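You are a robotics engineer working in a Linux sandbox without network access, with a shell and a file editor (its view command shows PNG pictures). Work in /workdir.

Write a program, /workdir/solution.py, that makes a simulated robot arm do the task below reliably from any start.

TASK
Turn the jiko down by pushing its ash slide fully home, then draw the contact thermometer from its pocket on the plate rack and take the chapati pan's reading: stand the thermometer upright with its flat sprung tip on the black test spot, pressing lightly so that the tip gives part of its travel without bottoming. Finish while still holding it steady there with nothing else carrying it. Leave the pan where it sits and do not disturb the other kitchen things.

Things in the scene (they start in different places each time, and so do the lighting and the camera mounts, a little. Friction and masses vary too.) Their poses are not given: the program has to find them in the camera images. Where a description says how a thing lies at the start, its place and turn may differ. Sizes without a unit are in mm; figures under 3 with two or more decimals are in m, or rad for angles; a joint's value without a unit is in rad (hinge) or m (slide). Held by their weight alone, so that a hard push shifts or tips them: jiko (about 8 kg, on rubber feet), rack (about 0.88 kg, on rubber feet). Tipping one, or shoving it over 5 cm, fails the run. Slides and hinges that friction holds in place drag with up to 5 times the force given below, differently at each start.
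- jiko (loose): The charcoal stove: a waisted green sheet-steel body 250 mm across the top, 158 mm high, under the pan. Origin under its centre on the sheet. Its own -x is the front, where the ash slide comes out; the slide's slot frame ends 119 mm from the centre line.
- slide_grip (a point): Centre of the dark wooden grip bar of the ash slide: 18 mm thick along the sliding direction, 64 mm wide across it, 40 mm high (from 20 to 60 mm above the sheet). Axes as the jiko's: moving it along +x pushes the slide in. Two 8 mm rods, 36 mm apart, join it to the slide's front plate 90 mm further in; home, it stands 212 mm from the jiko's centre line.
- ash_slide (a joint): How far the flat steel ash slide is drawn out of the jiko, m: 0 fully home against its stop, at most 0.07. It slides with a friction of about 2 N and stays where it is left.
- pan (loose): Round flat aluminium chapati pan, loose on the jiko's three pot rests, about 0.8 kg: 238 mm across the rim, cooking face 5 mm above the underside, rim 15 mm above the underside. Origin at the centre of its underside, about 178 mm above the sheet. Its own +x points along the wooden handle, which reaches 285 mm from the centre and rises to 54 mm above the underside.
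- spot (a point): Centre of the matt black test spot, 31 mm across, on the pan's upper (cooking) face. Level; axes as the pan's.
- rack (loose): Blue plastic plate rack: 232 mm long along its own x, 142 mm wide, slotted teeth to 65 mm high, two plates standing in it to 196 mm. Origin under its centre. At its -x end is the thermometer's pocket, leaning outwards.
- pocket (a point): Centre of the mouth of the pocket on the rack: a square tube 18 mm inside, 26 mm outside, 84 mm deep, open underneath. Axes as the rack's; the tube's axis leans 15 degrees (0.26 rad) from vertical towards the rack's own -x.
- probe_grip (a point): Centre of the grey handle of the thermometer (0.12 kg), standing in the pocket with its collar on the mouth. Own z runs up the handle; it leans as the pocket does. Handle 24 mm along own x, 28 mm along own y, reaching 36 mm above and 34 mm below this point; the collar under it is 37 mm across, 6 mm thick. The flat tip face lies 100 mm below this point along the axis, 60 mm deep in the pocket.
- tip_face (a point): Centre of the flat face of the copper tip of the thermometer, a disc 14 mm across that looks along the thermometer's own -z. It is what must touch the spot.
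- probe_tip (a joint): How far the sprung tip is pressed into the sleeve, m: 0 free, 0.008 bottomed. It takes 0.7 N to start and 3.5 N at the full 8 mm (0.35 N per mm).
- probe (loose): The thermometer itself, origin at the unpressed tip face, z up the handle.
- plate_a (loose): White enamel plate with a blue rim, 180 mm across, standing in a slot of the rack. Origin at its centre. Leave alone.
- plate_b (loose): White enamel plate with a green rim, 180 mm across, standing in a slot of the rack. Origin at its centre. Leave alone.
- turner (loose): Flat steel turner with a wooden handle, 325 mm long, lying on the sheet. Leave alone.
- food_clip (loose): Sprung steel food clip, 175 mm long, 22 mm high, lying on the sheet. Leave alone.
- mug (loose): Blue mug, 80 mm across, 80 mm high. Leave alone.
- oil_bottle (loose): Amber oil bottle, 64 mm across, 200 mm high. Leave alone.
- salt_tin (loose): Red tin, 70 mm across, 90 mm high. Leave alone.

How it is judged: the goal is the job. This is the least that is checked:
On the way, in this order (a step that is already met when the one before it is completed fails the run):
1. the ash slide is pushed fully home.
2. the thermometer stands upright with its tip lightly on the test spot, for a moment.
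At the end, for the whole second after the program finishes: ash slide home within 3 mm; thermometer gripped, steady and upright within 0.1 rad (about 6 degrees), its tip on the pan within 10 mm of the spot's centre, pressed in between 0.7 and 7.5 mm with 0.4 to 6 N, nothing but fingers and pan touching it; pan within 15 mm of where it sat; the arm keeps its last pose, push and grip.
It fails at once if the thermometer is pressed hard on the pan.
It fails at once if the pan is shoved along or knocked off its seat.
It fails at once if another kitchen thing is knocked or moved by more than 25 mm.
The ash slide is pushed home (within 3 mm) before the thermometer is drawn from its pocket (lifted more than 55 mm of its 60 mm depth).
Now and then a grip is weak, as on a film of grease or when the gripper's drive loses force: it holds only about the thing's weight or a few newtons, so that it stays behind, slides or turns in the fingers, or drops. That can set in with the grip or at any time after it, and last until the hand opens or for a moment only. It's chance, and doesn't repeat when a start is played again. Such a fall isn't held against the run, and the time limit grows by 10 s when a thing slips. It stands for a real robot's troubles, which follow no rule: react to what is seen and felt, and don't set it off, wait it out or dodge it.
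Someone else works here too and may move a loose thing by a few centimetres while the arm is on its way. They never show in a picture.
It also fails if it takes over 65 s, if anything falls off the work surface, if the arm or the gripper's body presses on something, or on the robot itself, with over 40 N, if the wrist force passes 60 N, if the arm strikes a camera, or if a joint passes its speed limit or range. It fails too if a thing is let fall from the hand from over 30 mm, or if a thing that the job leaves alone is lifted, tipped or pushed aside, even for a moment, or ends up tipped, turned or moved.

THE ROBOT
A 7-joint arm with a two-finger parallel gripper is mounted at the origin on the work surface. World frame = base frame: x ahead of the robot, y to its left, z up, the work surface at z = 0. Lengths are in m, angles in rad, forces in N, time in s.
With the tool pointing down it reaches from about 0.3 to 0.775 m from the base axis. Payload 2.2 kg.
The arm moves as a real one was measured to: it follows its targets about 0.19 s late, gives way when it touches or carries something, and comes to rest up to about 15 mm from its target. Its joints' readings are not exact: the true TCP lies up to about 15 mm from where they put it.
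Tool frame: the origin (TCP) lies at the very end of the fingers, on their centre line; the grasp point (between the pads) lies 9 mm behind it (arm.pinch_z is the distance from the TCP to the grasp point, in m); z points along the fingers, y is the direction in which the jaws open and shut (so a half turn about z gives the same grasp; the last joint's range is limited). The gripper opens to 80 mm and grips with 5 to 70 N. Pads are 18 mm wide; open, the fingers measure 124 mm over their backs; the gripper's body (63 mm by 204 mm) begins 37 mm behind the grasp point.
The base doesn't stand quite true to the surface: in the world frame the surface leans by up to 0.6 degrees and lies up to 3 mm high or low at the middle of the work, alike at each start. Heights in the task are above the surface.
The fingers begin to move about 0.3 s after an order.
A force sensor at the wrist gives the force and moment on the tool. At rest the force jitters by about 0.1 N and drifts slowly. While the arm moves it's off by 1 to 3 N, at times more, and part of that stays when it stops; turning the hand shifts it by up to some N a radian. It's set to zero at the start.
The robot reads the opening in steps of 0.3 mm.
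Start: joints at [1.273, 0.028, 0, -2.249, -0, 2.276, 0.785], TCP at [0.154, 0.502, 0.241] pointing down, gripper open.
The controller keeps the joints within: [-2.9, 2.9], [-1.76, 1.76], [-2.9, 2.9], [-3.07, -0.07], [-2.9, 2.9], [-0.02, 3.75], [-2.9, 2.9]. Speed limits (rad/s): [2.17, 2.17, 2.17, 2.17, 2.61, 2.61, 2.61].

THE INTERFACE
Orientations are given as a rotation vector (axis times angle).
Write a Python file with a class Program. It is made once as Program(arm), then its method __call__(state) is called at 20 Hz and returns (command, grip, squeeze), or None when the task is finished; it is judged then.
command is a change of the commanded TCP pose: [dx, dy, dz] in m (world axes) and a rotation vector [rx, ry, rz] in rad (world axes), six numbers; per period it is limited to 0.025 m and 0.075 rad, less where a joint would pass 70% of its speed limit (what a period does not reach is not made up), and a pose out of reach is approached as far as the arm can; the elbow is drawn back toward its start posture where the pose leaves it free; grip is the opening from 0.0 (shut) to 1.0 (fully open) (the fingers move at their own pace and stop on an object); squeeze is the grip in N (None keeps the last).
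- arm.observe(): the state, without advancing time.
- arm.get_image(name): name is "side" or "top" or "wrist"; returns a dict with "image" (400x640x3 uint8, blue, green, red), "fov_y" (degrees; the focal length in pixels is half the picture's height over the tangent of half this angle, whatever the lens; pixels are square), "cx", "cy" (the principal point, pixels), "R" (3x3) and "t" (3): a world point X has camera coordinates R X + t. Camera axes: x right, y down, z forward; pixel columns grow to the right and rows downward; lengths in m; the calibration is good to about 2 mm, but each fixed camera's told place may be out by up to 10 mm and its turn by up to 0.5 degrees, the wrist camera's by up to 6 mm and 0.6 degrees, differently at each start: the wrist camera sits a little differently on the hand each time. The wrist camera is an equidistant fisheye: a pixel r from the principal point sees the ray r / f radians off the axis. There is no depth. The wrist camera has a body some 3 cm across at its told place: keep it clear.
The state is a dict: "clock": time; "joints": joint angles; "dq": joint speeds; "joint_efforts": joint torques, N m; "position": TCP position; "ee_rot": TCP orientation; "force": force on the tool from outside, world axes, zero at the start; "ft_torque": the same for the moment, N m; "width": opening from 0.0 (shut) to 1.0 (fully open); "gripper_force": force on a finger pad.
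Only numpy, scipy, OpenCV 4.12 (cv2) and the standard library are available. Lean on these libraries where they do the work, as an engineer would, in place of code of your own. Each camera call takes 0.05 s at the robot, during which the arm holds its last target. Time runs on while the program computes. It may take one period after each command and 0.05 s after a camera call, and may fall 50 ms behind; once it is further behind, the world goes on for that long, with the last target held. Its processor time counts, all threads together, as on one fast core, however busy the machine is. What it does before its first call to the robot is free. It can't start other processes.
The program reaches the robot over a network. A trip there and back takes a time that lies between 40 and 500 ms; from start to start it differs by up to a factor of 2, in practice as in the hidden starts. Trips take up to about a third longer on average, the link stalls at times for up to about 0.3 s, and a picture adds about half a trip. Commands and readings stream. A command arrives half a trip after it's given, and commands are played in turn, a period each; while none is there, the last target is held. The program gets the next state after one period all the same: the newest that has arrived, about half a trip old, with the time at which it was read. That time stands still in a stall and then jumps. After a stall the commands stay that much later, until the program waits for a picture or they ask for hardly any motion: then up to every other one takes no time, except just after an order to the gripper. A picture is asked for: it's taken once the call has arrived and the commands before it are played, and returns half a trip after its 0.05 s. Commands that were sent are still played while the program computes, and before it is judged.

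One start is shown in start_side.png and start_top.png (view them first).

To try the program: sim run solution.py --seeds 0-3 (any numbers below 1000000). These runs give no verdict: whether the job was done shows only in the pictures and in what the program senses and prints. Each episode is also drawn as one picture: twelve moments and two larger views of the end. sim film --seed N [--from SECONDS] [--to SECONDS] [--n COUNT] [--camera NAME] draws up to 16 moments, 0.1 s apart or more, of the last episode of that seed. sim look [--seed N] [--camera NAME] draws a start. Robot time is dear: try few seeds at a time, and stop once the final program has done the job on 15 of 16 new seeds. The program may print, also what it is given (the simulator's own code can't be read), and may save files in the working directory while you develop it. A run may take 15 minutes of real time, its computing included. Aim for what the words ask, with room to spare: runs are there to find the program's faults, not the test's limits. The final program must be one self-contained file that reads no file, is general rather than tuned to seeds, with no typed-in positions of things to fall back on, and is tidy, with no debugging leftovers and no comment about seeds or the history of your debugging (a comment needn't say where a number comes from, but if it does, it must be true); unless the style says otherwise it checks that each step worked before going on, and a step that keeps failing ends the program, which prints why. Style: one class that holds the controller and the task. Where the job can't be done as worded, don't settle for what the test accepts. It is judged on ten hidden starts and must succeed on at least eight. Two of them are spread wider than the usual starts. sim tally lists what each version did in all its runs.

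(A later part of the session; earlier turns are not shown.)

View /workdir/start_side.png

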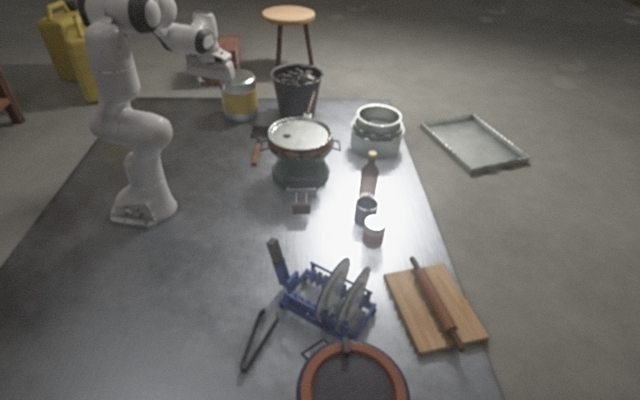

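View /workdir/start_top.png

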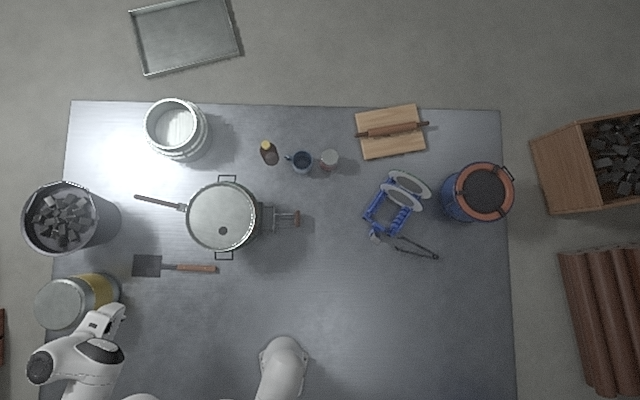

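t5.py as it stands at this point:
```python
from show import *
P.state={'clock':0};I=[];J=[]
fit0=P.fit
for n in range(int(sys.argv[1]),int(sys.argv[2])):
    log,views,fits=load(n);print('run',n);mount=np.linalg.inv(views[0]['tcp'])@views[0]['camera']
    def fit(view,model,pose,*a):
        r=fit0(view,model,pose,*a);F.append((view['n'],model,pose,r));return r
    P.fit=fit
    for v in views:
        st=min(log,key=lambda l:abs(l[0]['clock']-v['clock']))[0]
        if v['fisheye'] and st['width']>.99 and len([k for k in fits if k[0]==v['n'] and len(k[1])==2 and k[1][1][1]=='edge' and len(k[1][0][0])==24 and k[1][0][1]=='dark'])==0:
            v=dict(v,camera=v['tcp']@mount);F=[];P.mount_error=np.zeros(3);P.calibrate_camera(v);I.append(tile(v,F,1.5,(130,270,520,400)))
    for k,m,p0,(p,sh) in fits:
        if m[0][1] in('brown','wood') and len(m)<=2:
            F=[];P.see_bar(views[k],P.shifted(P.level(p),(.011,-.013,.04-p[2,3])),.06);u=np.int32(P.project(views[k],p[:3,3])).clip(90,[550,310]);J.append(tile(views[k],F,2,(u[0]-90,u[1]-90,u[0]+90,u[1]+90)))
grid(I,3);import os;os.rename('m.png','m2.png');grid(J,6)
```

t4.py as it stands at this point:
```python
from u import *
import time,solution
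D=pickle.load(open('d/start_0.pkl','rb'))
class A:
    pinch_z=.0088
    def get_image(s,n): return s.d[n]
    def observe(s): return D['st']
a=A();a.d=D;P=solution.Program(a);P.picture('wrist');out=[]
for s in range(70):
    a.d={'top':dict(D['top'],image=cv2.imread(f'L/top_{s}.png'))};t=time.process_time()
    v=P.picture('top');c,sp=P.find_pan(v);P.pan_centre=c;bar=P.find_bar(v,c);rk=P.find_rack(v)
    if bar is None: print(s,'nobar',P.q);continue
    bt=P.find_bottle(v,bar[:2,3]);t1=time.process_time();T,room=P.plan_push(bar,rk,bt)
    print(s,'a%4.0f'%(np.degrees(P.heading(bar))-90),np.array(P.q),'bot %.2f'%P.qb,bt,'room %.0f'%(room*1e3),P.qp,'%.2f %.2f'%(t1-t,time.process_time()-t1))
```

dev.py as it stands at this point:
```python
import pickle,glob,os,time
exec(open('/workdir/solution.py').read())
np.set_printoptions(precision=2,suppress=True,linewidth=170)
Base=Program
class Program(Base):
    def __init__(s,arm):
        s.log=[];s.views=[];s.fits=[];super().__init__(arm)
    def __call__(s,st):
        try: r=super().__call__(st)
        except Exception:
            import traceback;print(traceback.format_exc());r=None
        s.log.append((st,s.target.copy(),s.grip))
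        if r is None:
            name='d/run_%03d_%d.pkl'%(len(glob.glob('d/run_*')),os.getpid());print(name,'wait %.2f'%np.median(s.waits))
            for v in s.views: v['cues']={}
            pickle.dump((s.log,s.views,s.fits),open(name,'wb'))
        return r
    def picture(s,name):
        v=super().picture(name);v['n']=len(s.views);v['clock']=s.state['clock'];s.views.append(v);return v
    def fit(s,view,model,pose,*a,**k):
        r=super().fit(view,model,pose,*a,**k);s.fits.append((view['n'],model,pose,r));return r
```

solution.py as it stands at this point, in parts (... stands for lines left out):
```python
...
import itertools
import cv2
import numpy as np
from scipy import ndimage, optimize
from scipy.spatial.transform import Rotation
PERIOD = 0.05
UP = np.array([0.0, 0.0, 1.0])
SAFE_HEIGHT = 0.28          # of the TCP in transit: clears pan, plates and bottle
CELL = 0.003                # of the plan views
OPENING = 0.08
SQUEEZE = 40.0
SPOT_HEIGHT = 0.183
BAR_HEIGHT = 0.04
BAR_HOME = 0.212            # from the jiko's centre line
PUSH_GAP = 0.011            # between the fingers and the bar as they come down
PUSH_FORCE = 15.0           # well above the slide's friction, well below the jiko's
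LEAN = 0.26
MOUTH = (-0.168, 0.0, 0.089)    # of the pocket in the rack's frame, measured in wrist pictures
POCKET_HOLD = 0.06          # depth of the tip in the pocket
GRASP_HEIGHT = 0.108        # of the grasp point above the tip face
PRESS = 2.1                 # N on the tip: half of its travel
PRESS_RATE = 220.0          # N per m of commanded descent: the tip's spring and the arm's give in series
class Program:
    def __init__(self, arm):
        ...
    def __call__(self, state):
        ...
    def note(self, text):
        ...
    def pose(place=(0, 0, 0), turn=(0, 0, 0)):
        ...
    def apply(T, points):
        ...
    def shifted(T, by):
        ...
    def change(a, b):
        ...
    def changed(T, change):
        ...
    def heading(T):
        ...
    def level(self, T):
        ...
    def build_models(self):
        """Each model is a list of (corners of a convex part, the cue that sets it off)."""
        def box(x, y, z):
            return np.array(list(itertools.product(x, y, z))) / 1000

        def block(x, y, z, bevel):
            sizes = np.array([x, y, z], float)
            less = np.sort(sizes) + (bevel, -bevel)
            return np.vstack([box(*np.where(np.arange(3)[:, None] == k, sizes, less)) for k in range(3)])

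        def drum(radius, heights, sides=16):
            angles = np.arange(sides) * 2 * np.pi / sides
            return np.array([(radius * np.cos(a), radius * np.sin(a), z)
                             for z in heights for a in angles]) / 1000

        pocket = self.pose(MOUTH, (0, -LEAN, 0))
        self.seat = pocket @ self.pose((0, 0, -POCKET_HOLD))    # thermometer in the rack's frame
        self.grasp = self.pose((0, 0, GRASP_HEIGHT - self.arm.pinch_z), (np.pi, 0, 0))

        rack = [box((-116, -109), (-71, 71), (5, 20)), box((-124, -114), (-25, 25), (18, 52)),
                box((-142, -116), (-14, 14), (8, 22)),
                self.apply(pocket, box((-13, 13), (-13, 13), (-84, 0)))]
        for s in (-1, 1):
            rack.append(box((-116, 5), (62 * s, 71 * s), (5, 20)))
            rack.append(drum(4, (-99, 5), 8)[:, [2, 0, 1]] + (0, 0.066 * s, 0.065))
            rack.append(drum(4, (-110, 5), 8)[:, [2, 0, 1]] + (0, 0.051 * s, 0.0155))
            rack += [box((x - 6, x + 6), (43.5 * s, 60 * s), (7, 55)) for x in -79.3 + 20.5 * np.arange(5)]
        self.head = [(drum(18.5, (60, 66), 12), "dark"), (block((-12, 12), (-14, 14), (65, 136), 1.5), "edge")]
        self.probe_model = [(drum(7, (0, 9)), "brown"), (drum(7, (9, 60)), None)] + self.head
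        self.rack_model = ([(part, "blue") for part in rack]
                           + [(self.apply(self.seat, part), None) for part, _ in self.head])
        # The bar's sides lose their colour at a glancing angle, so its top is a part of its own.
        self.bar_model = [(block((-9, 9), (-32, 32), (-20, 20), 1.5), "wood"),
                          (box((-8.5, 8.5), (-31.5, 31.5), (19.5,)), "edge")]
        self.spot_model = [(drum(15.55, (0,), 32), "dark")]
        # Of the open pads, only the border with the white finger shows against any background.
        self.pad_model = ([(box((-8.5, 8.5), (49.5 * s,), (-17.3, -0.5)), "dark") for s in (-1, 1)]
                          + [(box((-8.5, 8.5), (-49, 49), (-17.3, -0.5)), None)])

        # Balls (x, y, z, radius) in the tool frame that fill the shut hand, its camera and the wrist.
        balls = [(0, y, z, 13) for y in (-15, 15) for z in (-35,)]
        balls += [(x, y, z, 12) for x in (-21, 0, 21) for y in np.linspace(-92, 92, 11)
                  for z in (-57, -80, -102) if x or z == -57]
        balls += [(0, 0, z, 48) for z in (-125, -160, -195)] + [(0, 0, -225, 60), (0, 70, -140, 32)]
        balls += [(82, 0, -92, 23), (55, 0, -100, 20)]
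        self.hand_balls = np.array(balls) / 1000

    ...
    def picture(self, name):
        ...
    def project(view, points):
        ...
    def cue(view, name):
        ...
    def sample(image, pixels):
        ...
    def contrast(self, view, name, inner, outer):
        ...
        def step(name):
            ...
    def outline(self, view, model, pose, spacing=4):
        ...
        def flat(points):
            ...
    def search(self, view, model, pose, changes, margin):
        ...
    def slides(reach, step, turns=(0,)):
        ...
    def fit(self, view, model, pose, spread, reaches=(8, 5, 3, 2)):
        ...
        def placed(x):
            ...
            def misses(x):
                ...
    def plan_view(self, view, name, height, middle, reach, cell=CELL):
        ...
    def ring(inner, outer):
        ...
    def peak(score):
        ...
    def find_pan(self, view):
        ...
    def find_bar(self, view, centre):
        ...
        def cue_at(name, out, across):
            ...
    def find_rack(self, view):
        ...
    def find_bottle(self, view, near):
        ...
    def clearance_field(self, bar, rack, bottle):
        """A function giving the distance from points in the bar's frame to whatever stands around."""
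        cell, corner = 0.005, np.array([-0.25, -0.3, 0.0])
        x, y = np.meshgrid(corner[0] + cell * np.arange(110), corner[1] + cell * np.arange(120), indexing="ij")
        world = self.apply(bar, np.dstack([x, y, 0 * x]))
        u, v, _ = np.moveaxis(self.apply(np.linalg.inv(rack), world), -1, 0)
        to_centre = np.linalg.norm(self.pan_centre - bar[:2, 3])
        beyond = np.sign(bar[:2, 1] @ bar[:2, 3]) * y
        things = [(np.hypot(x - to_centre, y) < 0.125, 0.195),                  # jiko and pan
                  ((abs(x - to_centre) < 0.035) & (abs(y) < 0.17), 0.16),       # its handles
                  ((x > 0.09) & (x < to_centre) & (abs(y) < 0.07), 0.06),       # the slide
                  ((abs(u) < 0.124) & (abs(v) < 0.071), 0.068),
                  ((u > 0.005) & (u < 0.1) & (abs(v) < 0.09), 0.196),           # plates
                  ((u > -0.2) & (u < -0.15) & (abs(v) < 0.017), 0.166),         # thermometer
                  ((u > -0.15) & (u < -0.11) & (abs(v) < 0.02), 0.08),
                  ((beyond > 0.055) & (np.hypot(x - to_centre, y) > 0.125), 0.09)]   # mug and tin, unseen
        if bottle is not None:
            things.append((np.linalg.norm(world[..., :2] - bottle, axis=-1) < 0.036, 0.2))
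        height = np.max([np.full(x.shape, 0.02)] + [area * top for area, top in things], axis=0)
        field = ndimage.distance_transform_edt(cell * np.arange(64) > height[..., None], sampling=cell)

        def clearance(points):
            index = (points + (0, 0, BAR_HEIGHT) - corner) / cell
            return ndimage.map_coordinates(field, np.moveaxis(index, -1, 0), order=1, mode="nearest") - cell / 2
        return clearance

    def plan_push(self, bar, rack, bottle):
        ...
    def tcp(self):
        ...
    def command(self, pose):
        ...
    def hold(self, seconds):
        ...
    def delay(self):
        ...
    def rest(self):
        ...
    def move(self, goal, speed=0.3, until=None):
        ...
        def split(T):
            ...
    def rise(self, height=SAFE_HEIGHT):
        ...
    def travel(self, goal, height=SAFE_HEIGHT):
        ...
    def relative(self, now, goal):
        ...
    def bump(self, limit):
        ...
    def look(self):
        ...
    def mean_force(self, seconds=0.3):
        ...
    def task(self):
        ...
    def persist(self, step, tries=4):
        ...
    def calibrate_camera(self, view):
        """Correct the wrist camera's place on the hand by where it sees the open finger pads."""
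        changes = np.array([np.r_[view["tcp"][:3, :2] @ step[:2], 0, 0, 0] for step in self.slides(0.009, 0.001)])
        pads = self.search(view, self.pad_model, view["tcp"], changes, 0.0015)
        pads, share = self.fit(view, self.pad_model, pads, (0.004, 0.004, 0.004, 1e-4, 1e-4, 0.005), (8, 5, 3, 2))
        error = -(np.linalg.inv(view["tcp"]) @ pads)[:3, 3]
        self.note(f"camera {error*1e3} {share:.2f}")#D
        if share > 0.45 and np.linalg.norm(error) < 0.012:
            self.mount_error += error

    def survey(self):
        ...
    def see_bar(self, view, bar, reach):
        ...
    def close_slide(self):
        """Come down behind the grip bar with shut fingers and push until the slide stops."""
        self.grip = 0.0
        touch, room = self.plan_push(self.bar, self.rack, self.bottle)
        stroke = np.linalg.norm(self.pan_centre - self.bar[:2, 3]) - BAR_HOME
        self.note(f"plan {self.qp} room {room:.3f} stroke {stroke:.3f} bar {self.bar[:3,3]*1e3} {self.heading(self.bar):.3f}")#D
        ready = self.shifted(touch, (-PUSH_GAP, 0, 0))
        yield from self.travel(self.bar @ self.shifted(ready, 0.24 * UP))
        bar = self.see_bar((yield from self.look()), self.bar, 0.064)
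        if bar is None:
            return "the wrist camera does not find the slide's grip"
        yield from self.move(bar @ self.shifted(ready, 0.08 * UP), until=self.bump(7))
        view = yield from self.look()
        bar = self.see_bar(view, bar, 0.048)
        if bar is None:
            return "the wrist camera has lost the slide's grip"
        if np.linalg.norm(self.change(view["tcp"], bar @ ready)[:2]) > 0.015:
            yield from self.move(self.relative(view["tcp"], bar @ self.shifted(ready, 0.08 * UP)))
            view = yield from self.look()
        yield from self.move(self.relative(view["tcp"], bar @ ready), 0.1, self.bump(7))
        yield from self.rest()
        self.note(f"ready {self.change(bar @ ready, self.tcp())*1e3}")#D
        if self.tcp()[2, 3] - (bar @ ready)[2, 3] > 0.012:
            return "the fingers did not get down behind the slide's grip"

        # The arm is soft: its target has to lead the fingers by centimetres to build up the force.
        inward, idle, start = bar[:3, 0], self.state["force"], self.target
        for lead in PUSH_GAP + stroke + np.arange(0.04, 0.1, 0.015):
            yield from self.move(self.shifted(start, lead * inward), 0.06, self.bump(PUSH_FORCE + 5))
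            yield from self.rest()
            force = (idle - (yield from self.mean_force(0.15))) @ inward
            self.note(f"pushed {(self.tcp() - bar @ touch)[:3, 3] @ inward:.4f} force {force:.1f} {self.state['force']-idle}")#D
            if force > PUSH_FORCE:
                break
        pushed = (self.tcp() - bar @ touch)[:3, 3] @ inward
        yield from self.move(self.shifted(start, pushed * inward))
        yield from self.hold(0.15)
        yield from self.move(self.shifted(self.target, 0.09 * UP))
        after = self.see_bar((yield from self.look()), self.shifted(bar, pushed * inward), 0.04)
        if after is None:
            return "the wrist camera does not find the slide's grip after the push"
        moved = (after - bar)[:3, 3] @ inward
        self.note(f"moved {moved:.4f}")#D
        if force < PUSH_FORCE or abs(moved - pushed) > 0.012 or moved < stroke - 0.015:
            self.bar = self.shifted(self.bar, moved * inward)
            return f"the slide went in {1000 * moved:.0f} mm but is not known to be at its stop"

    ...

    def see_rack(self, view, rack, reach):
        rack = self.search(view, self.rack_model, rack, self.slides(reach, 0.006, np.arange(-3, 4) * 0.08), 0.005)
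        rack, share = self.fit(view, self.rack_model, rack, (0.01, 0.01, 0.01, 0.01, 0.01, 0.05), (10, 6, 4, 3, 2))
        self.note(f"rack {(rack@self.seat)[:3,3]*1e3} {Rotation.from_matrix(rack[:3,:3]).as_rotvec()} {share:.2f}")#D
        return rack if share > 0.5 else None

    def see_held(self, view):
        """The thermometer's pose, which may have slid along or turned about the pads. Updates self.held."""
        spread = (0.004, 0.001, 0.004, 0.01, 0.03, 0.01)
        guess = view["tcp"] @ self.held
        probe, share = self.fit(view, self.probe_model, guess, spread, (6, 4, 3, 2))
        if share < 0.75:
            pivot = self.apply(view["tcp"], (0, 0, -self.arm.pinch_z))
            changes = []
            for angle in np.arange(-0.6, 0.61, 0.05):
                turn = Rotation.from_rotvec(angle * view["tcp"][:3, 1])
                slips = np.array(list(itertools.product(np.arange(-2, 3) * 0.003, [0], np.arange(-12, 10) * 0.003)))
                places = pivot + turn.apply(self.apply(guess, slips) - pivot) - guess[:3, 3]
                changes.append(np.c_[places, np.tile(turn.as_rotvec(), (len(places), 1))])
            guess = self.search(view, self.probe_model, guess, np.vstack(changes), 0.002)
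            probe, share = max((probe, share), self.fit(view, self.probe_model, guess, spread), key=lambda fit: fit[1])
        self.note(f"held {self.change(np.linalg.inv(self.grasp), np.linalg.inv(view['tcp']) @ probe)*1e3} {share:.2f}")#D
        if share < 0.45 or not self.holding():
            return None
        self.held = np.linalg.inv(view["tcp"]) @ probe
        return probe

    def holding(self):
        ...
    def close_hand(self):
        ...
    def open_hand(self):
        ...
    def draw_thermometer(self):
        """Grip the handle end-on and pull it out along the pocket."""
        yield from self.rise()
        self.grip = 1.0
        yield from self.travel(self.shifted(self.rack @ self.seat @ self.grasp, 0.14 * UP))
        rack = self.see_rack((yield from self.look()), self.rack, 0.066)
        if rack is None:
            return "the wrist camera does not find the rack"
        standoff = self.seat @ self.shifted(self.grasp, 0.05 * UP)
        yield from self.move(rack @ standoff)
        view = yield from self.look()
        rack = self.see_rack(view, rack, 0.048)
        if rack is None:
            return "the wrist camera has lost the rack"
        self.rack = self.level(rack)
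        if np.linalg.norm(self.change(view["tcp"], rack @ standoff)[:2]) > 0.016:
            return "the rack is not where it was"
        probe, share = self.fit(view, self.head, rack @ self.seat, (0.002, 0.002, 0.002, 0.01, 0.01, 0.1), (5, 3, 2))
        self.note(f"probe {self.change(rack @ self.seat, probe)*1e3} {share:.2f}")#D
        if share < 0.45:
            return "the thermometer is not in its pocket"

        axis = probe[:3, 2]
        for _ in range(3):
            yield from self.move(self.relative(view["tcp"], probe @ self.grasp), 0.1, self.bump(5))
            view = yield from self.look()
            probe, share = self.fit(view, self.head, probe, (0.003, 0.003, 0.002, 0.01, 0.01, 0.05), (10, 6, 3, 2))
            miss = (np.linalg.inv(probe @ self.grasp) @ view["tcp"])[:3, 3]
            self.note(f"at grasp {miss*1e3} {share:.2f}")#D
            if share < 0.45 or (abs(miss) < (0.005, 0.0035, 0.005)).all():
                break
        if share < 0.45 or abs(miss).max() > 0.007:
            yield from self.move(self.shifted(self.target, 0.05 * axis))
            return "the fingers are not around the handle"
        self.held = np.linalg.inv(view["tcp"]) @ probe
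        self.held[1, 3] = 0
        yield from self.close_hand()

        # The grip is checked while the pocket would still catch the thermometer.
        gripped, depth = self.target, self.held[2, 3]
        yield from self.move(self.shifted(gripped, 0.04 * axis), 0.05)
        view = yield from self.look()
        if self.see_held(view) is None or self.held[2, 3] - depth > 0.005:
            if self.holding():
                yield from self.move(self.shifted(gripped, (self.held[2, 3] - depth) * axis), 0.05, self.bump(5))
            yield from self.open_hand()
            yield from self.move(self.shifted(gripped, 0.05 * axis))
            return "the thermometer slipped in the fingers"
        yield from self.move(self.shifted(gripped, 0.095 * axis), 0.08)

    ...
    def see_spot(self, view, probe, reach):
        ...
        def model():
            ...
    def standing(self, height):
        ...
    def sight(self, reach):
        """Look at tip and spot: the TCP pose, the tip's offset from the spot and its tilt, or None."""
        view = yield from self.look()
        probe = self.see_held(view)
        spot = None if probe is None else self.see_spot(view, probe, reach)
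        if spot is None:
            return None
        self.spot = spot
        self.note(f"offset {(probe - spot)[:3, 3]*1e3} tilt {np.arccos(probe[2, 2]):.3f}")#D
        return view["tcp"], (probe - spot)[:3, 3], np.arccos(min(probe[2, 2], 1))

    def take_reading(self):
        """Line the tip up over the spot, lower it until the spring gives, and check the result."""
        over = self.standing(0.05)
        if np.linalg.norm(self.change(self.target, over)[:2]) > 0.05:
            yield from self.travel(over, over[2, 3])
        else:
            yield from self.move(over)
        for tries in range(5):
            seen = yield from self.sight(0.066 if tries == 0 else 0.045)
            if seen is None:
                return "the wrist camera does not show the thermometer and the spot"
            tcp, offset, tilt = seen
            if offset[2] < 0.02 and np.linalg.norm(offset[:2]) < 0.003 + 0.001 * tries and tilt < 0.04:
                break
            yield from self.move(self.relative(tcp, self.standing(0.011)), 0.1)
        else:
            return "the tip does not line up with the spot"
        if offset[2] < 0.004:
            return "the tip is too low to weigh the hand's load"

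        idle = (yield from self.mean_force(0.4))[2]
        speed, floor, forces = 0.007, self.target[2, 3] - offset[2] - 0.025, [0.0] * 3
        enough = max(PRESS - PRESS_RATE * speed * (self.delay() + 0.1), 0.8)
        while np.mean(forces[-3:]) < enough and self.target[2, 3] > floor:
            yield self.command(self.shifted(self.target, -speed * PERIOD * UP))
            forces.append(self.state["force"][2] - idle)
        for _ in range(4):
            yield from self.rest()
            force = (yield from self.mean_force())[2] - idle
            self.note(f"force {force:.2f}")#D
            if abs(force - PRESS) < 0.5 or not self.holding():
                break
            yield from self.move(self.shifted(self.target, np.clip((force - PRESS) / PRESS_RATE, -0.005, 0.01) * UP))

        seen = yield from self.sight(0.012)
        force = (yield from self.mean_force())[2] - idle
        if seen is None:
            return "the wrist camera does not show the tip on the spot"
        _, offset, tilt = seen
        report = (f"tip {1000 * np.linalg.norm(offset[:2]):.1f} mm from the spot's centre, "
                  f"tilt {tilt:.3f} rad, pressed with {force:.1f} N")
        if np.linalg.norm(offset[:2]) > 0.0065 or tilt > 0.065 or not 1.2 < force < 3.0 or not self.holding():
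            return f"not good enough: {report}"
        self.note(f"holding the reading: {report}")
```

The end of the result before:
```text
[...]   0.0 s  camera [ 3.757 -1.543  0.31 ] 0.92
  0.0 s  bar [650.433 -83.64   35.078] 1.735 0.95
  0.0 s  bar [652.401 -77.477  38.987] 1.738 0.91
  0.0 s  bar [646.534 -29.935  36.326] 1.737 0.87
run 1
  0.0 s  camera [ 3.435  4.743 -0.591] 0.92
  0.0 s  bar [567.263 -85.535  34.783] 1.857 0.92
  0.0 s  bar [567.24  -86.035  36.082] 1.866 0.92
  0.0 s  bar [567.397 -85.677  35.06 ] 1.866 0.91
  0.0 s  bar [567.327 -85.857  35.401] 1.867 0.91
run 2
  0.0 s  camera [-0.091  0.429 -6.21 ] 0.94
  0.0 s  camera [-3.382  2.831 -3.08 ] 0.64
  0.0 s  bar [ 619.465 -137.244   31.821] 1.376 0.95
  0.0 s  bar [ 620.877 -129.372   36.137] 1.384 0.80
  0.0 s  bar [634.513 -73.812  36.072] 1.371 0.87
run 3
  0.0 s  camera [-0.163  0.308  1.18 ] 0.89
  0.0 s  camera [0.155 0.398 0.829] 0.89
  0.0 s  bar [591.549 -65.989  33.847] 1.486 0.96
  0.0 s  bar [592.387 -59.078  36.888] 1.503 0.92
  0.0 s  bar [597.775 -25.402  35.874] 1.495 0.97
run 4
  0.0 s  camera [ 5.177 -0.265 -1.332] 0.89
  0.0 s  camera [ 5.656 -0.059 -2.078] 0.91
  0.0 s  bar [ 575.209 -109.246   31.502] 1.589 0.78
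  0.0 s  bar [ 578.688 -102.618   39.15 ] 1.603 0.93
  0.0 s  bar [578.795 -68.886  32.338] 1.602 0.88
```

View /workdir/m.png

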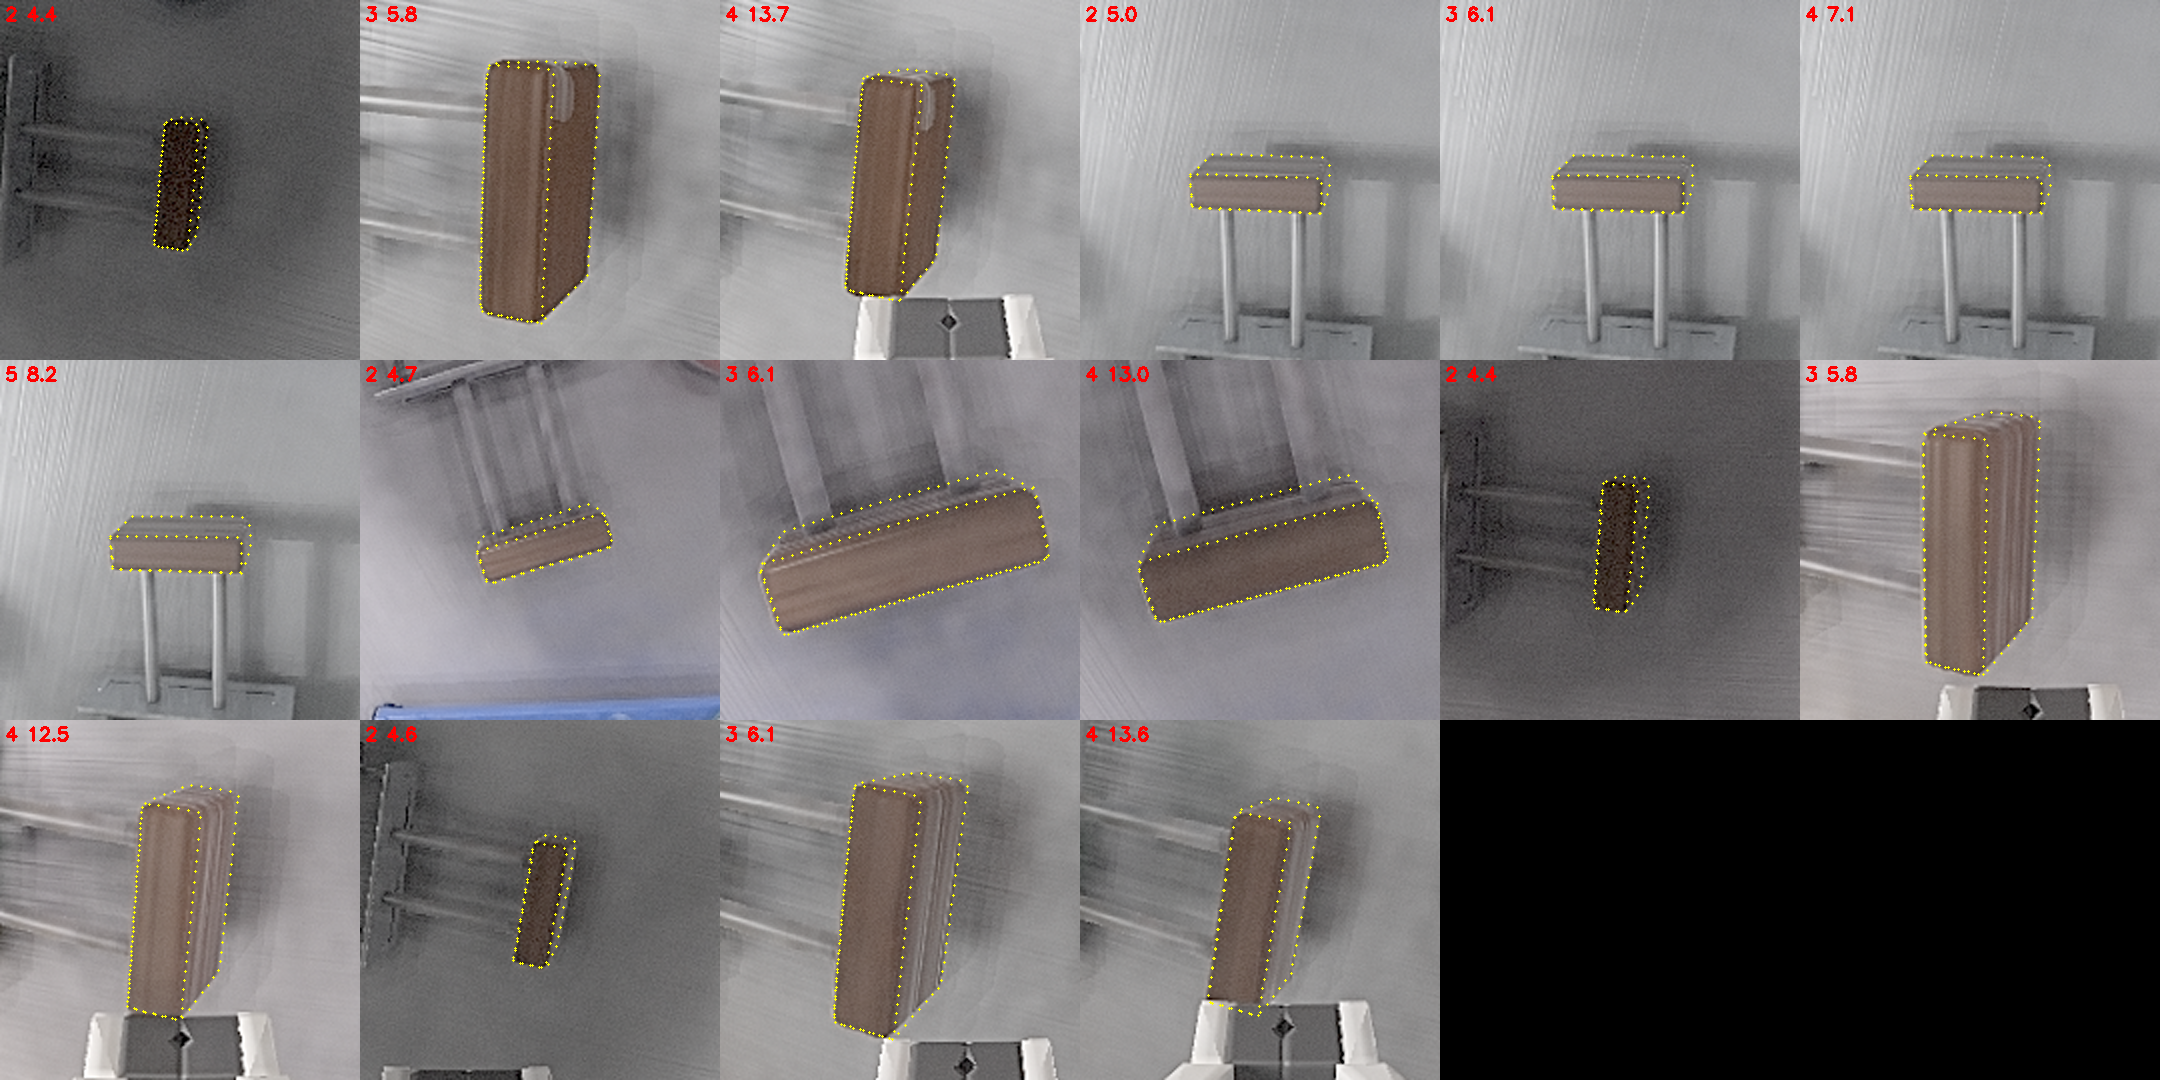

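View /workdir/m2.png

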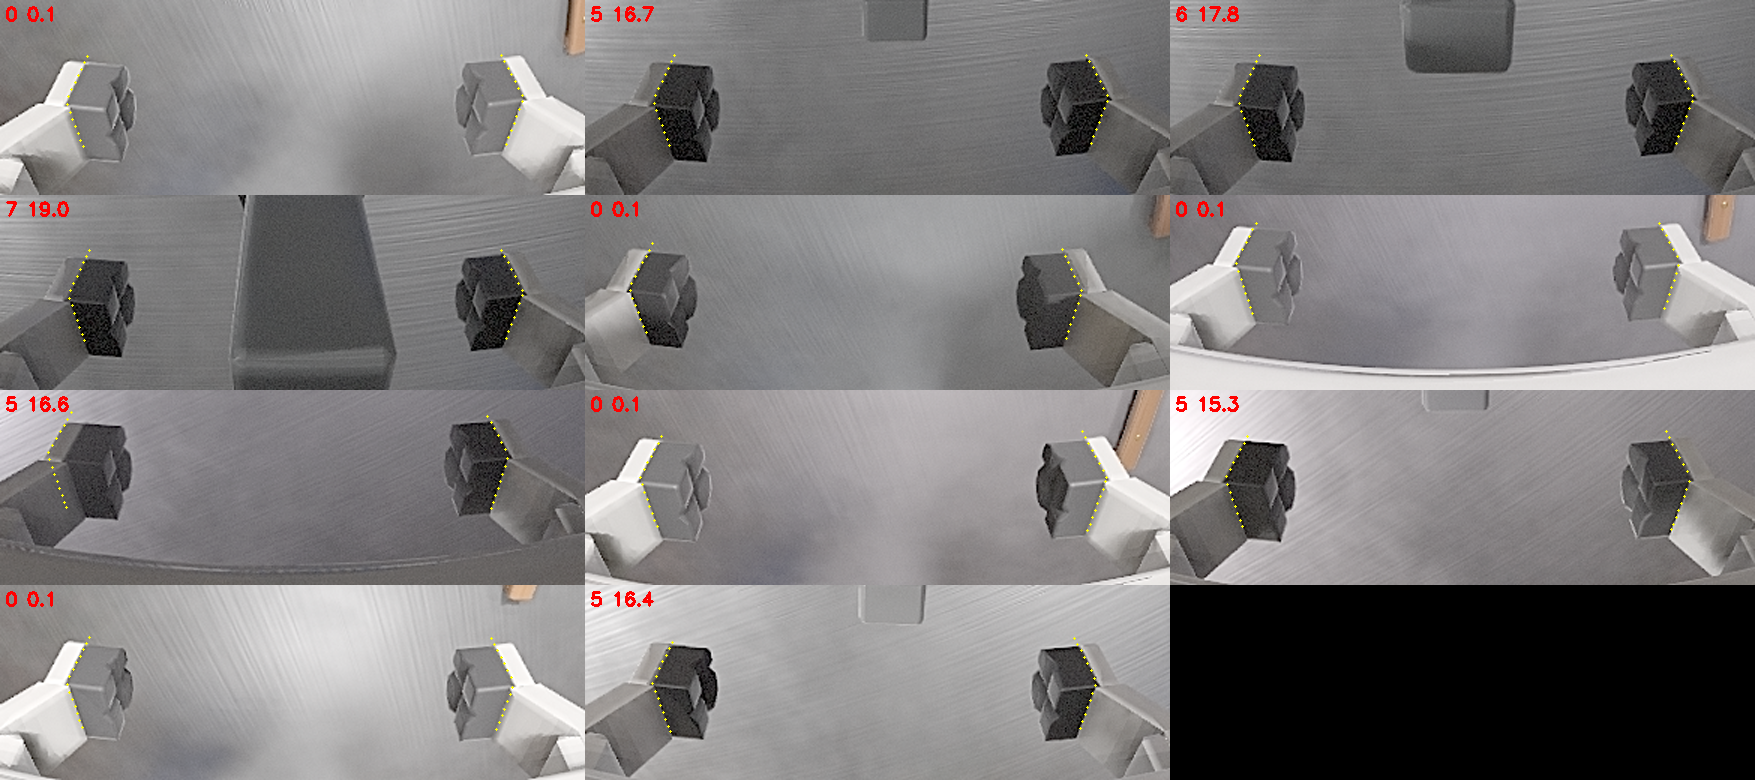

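```bash
cd /workdir; python3 - <<'E'
s=open('solution.py').read()
s=s.replace('''        changes = np.array([np.r_[view["tcp"][:3, :2] @ step[:2], 0, 0, 0] for step in self.slides(0.009, 0.001)])
''','''        steps = np.arange(-7, 8) * 0.0012
        changes = np.array([(*shift, 0, 0, 0) for shift in itertools.product(steps, repeat=3)])
''')
s=s.replace("(0.004, 0.004, 0.004, 1e-4, 1e-4, 0.005), (8, 5, 3, 2))","(0.004, 0.004, 0.004, 1e-4, 1e-4, 0.005), (5, 3, 2))")
s=s.replace('''[(box((-8.5, 8.5), (49.5 * s,), (-17.3, -0.5)), "dark") for s in (-1, 1)]
                          + [(box((-8.5, 8.5), (-49, 49), (-17.3, -0.5)), None)])''','''[(box((-9, 8.5), (49.5 * s,), (-17.3, -2)), "dark") for s in (-1, 1)]
                          + [(box((-9, 8.5), (-49, 49), (-17.3, -2)), None)])''')
s=s.replace("((u > 0.005) & (u < 0.1) & (abs(v) < 0.09), 0.196),           # plates","((u > 0.005) & (u < 0.1) & (abs(v) < 0.09),                   # plates\n                   0.106 + np.sqrt(np.maximum(0.09 ** 2 - v ** 2, 0))),")
a=s.index("        for tries in range(5):\n            seen");b=s.index("        for _ in range(4):\n            yield from self.rest()")
s=s[:a]+'''        seen = yield from self.sight(0.066)
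        if seen is None:
            return "the wrist camera does not show the thermometer and the spot"
        yield from self.move(self.relative(seen[0], self.standing(0.019)), 0.1)
        yield from self.rest()
        for _ in range(20):
            yield self.steer(0.008)
        seen = yield from self.sight(0.045)
        if seen is None:
            return "the wrist camera has lost the thermometer or the spot"
        _, offset, tilt = seen
        if np.linalg.norm(offset[:2]) > 0.008 or tilt > 0.08 or not 0.004 < offset[2] < 0.025:
            return "the tip is not lined up over the spot"

        idle = (yield from self.mean_force(0.4))[2]
        speed, floor, forces = 0.007, self.target[2, 3] - offset[2] - 0.025, [0.0] * 3
        enough = max(PRESS - PRESS_RATE * speed * (self.delay() + 0.1), 0.8)
        while np.mean(forces[-3:]) < enough and self.target[2, 3] > floor:
            yield self.steer(speed, free=np.mean(forces[-3:]) < 0.5)
            forces.append(self.state["force"][2] - idle)
'''+s[b:]
s=s.replace('''    def take_reading(self):''','''    def steer(self, descent, free=True):
        """A command that lowers the tip and, while it is free, works off its drift and tilt."""
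        change = np.r_[-descent * PERIOD * UP, 0, 0, 0]
        if free:
            tcp, gain = self.tcp(), 0.45 * PERIOD / self.delay()
            probe = tcp @ self.held
            change[3:] = gain * np.cross(probe[:3, 2], UP)
            change[:2] = (gain * (self.spot - probe)[:3, 3] - np.cross(change[3:], (probe - tcp)[:3, 3]))[:2]
        return self.command(self.changed(self.target, change))

    def take_reading(self):''')
s=s.replace("self.see_held(view) is None or self.held[2, 3] - depth","self.see_held(view, self.head) is None or self.held[2, 3] - depth").replace("def see_held(self, view):","def see_held(self, view, model):").replace("self.fit(view, self.probe_model, guess","self.fit(view, model, guess").replace("self.search(view, self.probe_model, guess","self.search(view, model, guess").replace("probe = self.see_held(view)","probe = self.see_held(view, self.probe_model)")
s=s.replace("(bar @ ready)[2, 3] > 0.012","(bar @ ready)[2, 3] > 0.014")
s=s.replace("np.arange(0.04, 0.1, 0.015)","np.arange(0.048, 0.1, 0.015)")
open('solution.py','w').write(s)
E
python3 t5.py 0 5 | grep -v bar; python3 t4.py | awk '{for(i=1;i<=NF;i++) if($i=="room" && $(i+1)<18) print}'; sim run dev.py --seeds 5-10
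```

```text
run 0
  0.0 s  camera [ 3.583 -1.311  0.937] 0.97
  0.0 s  camera [ 3.739 -1.528  0.339] 0.97
  0.0 s  camera [ 3.776 -1.501  0.401] 0.97
  0.0 s  camera [ 3.736 -1.532  0.331] 0.97
run 1
  0.0 s  camera [ 3.459  4.756 -0.578] 0.97
run 2
  0.0 s  camera [-0.064  0.468 -6.237] 0.94
  0.0 s  camera [ 0.     0.597 -6.547] 0.97
run 3
  0.0 s  camera [ 7.553  5.228 -6.064] 1.00
  0.0 s  camera [0.132 0.395 0.824] 0.95
run 4
  0.0 s  camera [ 5.2   -0.25  -1.289] 0.91
  0.0 s  camera [ 5.574 -0.038 -2.099] 0.94
seed 5: ran (36.08 s, 0.69 s of it while the program computed)
  peaks (forces smoothed over 0.04 s; joint_speed as a share of its limit): {'wrist_N': 23.63, 'joint_speed': 0.45}
  printed:
      0.1 s  camera [-3.46 -0.85 -4.79] 0.91
      0.6 s  plan (array([105.,  20.,   0.]), np.float64(0.015)) room 0.022 stroke 0.024 bar [586.3  -53.61  40.  ] 1.239
      4.6 s  bar [595.31 -62.45  38.56] 1.220 0.93
      6.1 s  bar [597.15 -57.14  40.61] 1.241 0.83
      8.1 s  ready [ 1.03 -0.84  3.59 -5.19 -0.37 13.4 ]
     10.8 s  pushed 0.0322 force 18.6 [-15.32 -14.58   9.35]
     12.7 s  bar [605.68 -32.21  39.58] 1.244 0.94
     12.7 s  moved 0.0263
     12.7 s  ash slide home
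     17.4 s  rack [ 487.35 -236.19   47.29] [-0.    0.   -0.79] 0.76
     18.7 s  rack [ 488.82 -232.47   48.39] [-0.01  0.01 -0.79] 0.80
     18.7 s  probe [ -1.27   1.6   -3.15 -11.73 -14.58  -8.98] 0.92
     19.9 s  at grasp [ 1.34  3.22 -5.3 ] 0.85
     20.8 s  at grasp [-0.68 -0.14 -0.26] 0.92
     23.3 s  held [ -2.23   0.2    2.54  -0.83 -12.96 -27.6 ] 0.91
     24.0 s  thermometer drawn
     26.8 s  held [ -0.8    0.12   1.88  -1.15  -1.14 -18.22] 0.84
     26.8 s  spot [631.26 180.79 185.1 ] 1.00
     26.8 s  offset [-6.16 13.82 43.22] tilt 0.026
     30.0 s  held [ -0.03   0.04   1.8   -0.78   8.83 -12.23] 0.81
     30.0 s  spot [630.58 181.87 186.32] 1.00
     30.0 s  offset [-1.03 -2.75 14.6 ] tilt 0.008
     33.8 s  force 1.70
     34.4 s  held [-0.75  0.05  1.83 -0.97  0.76 -8.43] 0.87
     34.4 s  spot [630.38 182.58 186.97] 0.96
     34.4 s  offset [ 0.02 -0.58 -0.36] tilt 0.005
     34.7 s  holding the reading: tip 0.6 mm from the spot's centre, tilt 0.005 rad, pressed with 1.7 N
    d/run_007_12963.pkl wait 0.18
seed 6: ran (40.58 s, 0.6 s of it while the program computed)
  peaks (forces smoothed over 0.04 s; joint_speed as a share of its limit): {'wrist_N': 17.76, 'joint_speed': 0.68}
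  printed:
      0.1 s  camera [ 0.18 -1.13  2.85] 0.97
      0.4 s  plan (array([105.,  20.,   0.]), np.float64(0.015)) room 0.010 stroke 0.060 bar [486.08 -77.96  40.  ] 1.466
      4.5 s  bar [490.04 -86.    34.57] 1.447 0.87
      5.9 s  bar [490.29 -77.86  40.91] 1.455 0.83
      8.2 s  ready [ 5.67 -4.59 -0.66 -3.36 -8.89  8.29]
     11.5 s  pushed 0.0638 force 17.0 [ -3.51 -16.69   0.47]
     13.4 s  bar [498.34 -17.78  39.45] 1.458 0.82
     13.4 s  moved 0.0606
     13.4 s  ash slide home
     18.1 s  rack [ 461.33 -211.07   45.31] [-0.   -0.   -0.96] 0.77
     19.4 s  rack [ 462.55 -207.59   46.07] [-0.01 -0.01 -0.95] 0.80
     19.4 s  probe [-0.56 -0.18 -2.13  1.29  2.54 -9.65] 0.97
     21.1 s  at grasp [ 1.49  4.76 -1.6 ] 0.90
     21.8 s  at grasp [-0.68 -0.38  0.16] 0.89
     24.4 s  held [ -0.62   0.2   -0.66  -0.8  -15.67  21.54] 0.92
     25.1 s  thermometer drawn
     28.1 s  held [ 0.3  -0.09 -1.01  0.7  -8.75 17.82] 0.90
     28.1 s  spot [479.07 163.04 183.48] 1.00
     28.1 s  offset [-7.33  7.37 73.23] tilt 0.032
     30.6 s  held [ 1.84 -0.26 -1.99  2.37  4.99 13.01] 0.88
     30.6 s  spot [452.07 151.04 183.48] 0.00
     30.6 s  the wrist camera has lost the thermometer or the spot
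     31.8 s  held [ 0.76 -0.2  -1.48  2.47 -4.76  9.1 ] 0.93
     31.8 s  spot [478.65 162.74 183.42] 1.00
     31.8 s  offset [ 5.44  3.22 73.91] tilt 0.011
     34.4 s  held [ 1.92 -0.29 -1.97  3.18  5.93  5.1 ] 0.88
     34.4 s  spot [478.56 165.45 186.12] 1.00
     34.4 s  offset [-0.13 -2.62 12.87] tilt 0.007
     38.3 s  force 1.90
     38.9 s  held [ -0.01  -0.1   -1.34   1.95 -13.12   0.6 ] 0.89
     38.9 s  spot [478.25 165.92 185.85] 0.97
     38.9 s  offset [-0.91 -0.98 -2.21] tilt 0.016
     39.2 s  holding the reading: tip 1.3 mm from the spot's centre, tilt 0.016 rad, pressed with 1.9 N
    d/run_008_12972.pkl wait 0.15
seed 7: ran (35.61 s, 0.64 s of it while the program computed)
  peaks (forces smoothed over 0.04 s; joint_speed as a share of its limit): {'wrist_N': 21.92, 'joint_speed': 0.66}
  printed:
      0.1 s  camera [0.47 2.52 0.12] 0.91
      0.4 s  plan (array([105.,  20.,   0.]), np.float64(0.015)) room 0.022 stroke 0.039 bar [ 530.84 -119.6    40.  ] 1.169
      4.5 s  bar [ 531.86 -129.98   38.43] 1.151 0.95
      6.0 s  bar [ 533.11 -121.99   42.18] 1.156 0.91
      8.0 s  ready [ 4.68  0.22  4.33 -2.89 -6.51 13.75]
     10.9 s  pushed 0.0556 force 14.2 [-12.21 -10.13   8.53]
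     11.8 s  pushed 0.0560 force 19.2 [-10.94 -16.1    3.91]
     13.8 s  bar [554.1  -76.27  40.96] 1.156 0.89
     13.8 s  moved 0.0503
     13.8 s  ash slide home
     17.8 s  rack [ 444.8  -245.65   46.58] [-0.01  0.01 -0.34] 0.62
     19.1 s  rack [ 448.3  -241.99   48.07] [-0.01  0.02 -0.33] 0.54
     19.1 s  probe [  0.25   0.1   -3.7   -4.57 -11.57  -2.56] 0.98
     20.4 s  at grasp [-2.53  1.05 -1.35] 0.97
     22.9 s  held [  1.1   -0.49   0.72   4.2  -17.72  -0.11] 0.97
     23.6 s  thermometer drawn
     26.1 s  held [ 2.86 -0.58  0.48  4.64 -2.51 -0.51] 0.92
     26.1 s  spot [587.52  85.09 185.35] 1.00
     26.1 s  offset [-7.52 13.31 46.75] tilt 0.032
     29.4 s  held [ 3.58 -0.52  0.31  4.44  5.22 -1.82] 0.88
     29.4 s  spot [587.    86.16 185.75] 1.00
     29.4 s  offset [ 0.2  -3.97 15.75] tilt 0.014
     33.3 s  force 1.96
     33.9 s  held [ 2.85 -0.57  0.45  5.19 -1.09 -1.68] 0.84
     33.9 s  spot [586.85  86.91 186.29] 1.00
     33.9 s  offset [-0.28 -0.59 -0.74] tilt 0.003
     34.2 s  holding the reading: tip 0.7 mm from the spot's centre, tilt 0.003 rad, pressed with 2.0 N
    d/run_005_12966.pkl wait 0.15
seed 8: ran (34.4 s, 0.62 s of it while the program computed)
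  peaks (forces smoothed over 0.04 s; joint_speed as a share of its limit): {'wrist_N': 16.82, 'joint_speed': 0.42}
  printed:
      0.1 s  camera [1.89 3.35 0.77] 0.94
      0.4 s  plan (array([15., 10., 20.]), np.float64(0.0)) room 0.021 stroke 0.051 bar [551.94 -34.73  40.  ] 1.658
      4.4 s  bar [549.17 -44.31  34.27] 1.658 0.91
      5.9 s  bar [549.74 -37.33  37.67] 1.667 0.97
      7.8 s  ready [  2.37   0.75   5.14  10.26 -17.85   1.59]
     10.9 s  pushed 0.0590 force 15.6 [  1.76 -15.39  -0.84]
     12.9 s  bar [545.28  20.52  28.46] 1.680 0.91
     12.9 s  moved 0.0580
     12.9 s  ash slide home
     15.8 s  rack [ 411.33 -274.86   44.21] [-0.01  0.   -0.69] 0.80
     17.1 s  rack [ 414.46 -271.33   44.76] [-0.02 -0.   -0.68] 0.87
     17.1 s  probe [ 0.02  0.01 -0.86  0.45 -6.52 -3.06] 1.00
     18.5 s  at grasp [-0.42  4.43 -2.08] 0.95
     19.2 s  at grasp [-0.29  1.07 -0.57] 0.95
     21.7 s  held [ -2.73  -0.91  -0.29  12.13 -37.83   1.79] 0.95
     22.4 s  thermometer drawn
     25.3 s  held [  0.31  -0.83  -1.12  11.06 -10.98   2.77] 0.88
     25.3 s  spot [485.13 221.76 184.9 ] 1.00
     25.3 s  offset [-3.97 10.83 43.8 ] tilt 0.042
     28.1 s  held [ 2.15 -0.73 -2.48 10.47  4.89  3.66] 0.85
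     28.1 s  spot [484.78 222.66 185.42] 1.00
     28.1 s  offset [-0.46 -1.53 15.85] tilt 0.001
     32.1 s  force 1.75
     32.7 s  held [ 0.69 -0.86 -1.71 11.29 -9.11  3.9 ] 0.85
     32.7 s  spot [484.09 223.22 184.62] 1.00
     32.7 s  offset [ 0.35 -0.44  0.39] tilt 0.010
     33.0 s  holding the reading: tip 0.6 mm from the spot's centre, tilt 0.010 rad, pressed with 1.8 N
    d/run_006_12969.pkl wait 0.15
seed 9: ran (34.57 s, 0.62 s of it while the program computed)
  peaks (forces smoothed over 0.04 s; joint_speed as a share of its limit): {'wrist_N': 21.4, 'joint_speed': 0.52}
  printed:
      0.1 s  camera [ 0.54 -2.12  0.72] 0.83
      0.4 s  plan (array([60., 10.,  0.]), np.float64(0.0)) room 0.006 stroke 0.054 bar [ 560.8  -122.11   40.  ] 1.868
      4.6 s  bar [ 550.12 -139.56   39.14] 1.848 0.90
      6.2 s  bar [ 550.31 -132.95   41.68] 1.851 0.97
      8.1 s  ready [-0.84  0.74  3.78  6.95 -4.63  7.28]
     10.6 s  pushed 0.0508 force 20.8 [  7.1  -19.68  -4.4 ]
     12.5 s  bar [538.03 -84.65  40.76] 1.854 0.96
     12.5 s  moved 0.0498
     12.5 s  ash slide home
     16.3 s  rack [ 480.85 -204.79   46.31] [-0.01 -0.   -1.01] 0.84
     17.7 s  rack [ 481.63 -200.19   46.4 ] [-0.01 -0.01 -1.01] 0.85
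     17.7 s  probe [ -0.03  -0.59  -0.74 -16.22  -6.93  -7.68] 0.88
     19.0 s  at grasp [ 3.04  5.   -1.62] 0.81
     19.8 s  at grasp [ 0.28 -0.24 -1.94] 0.89
     22.5 s  held [ -3.68  -0.18   0.71  -0.75 -49.43 -21.09] 0.90
     23.2 s  thermometer drawn
     26.0 s  held [ -1.26  -0.43  -0.12   0.21 -27.84 -18.49] 0.92
     26.0 s  spot [429.71 133.96 184.8 ] 1.00
     26.0 s  offset [10.02 -5.7  44.29] tilt 0.041
     28.4 s  held [ -0.62  -0.64  -0.53   1.86 -20.02 -15.95] 0.87
     28.4 s  spot [429.49 134.98 185.79] 0.97
     28.4 s  offset [-1.36 -0.91 14.55] tilt 0.008
     32.2 s  force 1.64
     32.9 s  held [ -1.09  -0.69  -0.53   2.38 -24.85 -14.21] 0.88
     32.9 s  spot [429.28 135.76 186.16] 1.00
     32.9 s  offset [-0.13  0.69 -0.78] tilt 0.008
     33.2 s  holding the reading: tip 0.7 mm from the spot's centre, tilt 0.008 rad, pressed with 1.6 N
    d/run_009_15405.pkl wait 0.19
seed 10: ran (35.97 s, 0.62 s of it while the program computed)
  peaks (forces smoothed over 0.04 s; joint_speed as a share of its limit): {'wrist_N': 21.76, 'joint_speed': 0.3}
  printed:
      0.1 s  camera [ 4.48  4.41 -3.99] 0.94
      0.4 s  plan (array([ 0., 10., 20.]), np.float64(0.0)) room 0.024 stroke 0.033 bar [605.77 -15.21  40.  ] 1.606
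      4.4 s  bar [607.05 -28.54  35.74] 1.617 1.00
      6.1 s  bar [606.03 -21.45  37.21] 1.636 0.90
      8.1 s  ready [  1.53   0.26   5.91   8.97 -14.97   8.04]
     11.0 s  pushed 0.0439 force 14.2 [  1.15 -14.04  -0.09]
     12.1 s  pushed 0.0444 force 20.3 [  0.17 -20.34   1.76]
     14.1 s  bar [606.45  21.06  35.11] 1.644 0.88
     14.1 s  moved 0.0424
     14.1 s  ash slide home
     17.0 s  rack [ 465.53 -310.43   46.82] [-0.01  0.   -0.68] 0.75
     18.3 s  rack [ 467.68 -307.53   47.41] [-0.01  0.   -0.68] 0.79
     18.3 s  probe [ 0.15  0.17 -1.79 -2.47 -9.75 -4.57] 0.93
     19.6 s  at grasp [-0.92  4.28 -1.5 ] 0.95
     20.3 s  at grasp [ 0.5  -0.18 -2.2 ] 0.97
     23.0 s  held [ -2.58  -0.77   1.55   7.56 -31.72   1.94] 0.94
     23.7 s  thermometer drawn
     26.7 s  held [ 0.13 -0.7   0.67  6.65 -8.72  0.55] 0.92
     26.7 s  spot [554.84 204.18 183.85] 1.00
     26.7 s  offset [-6.02 12.09 45.41] tilt 0.038
     29.9 s  held [ 0.84 -0.62  0.51  5.4   0.03  0.94] 0.88
     29.9 s  spot [554.46 205.18 186.06] 1.00
     29.9 s  offset [ 0.26 -4.54 12.49] tilt 0.016
     33.6 s  force 2.00
     34.3 s  held [ 0.26 -0.82  0.41  7.68 -7.01  1.08] 0.90
     34.3 s  spot [554.11 205.63 186.06] 1.00
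     34.3 s  offset [ 0.38 -0.16 -0.17] tilt 0.005
     34.6 s  holding the reading: tip 0.4 mm from the spot's centre, tilt 0.005 rad, pressed with 2.1 N
    d/run_010_15439.pkl wait 0.19
seed 5 drawn, picture: /workdir/pics/film_14_5.png
seed 6 drawn, picture: /workdir/pics/film_14_6.png
seed 7 drawn, picture: /workdir/pics/film_14_7.png
seed 8 drawn, picture: /workdir/pics/film_14_8.png
seed 9 drawn, picture: /workdir/pics/film_14_9.png
seed 10 drawn, picture: /workdir/pics/film_14_10.png
6 run
Traceback (most recent call last):
  File "/workdir/t4.py", line 8, in <module>
    a=A();a.d=D;P=solution.Program(a);P.picture('wrist');out=[]
                                      ~~~~~~~~~^^^^^^^^^
  File "/workdir/solution.py", line 150, in picture
    asked = self.state["clock"]
            ~~~~~~~~~~^^^^^^^^^
TypeError: 'NoneType' object is not subscriptable
```

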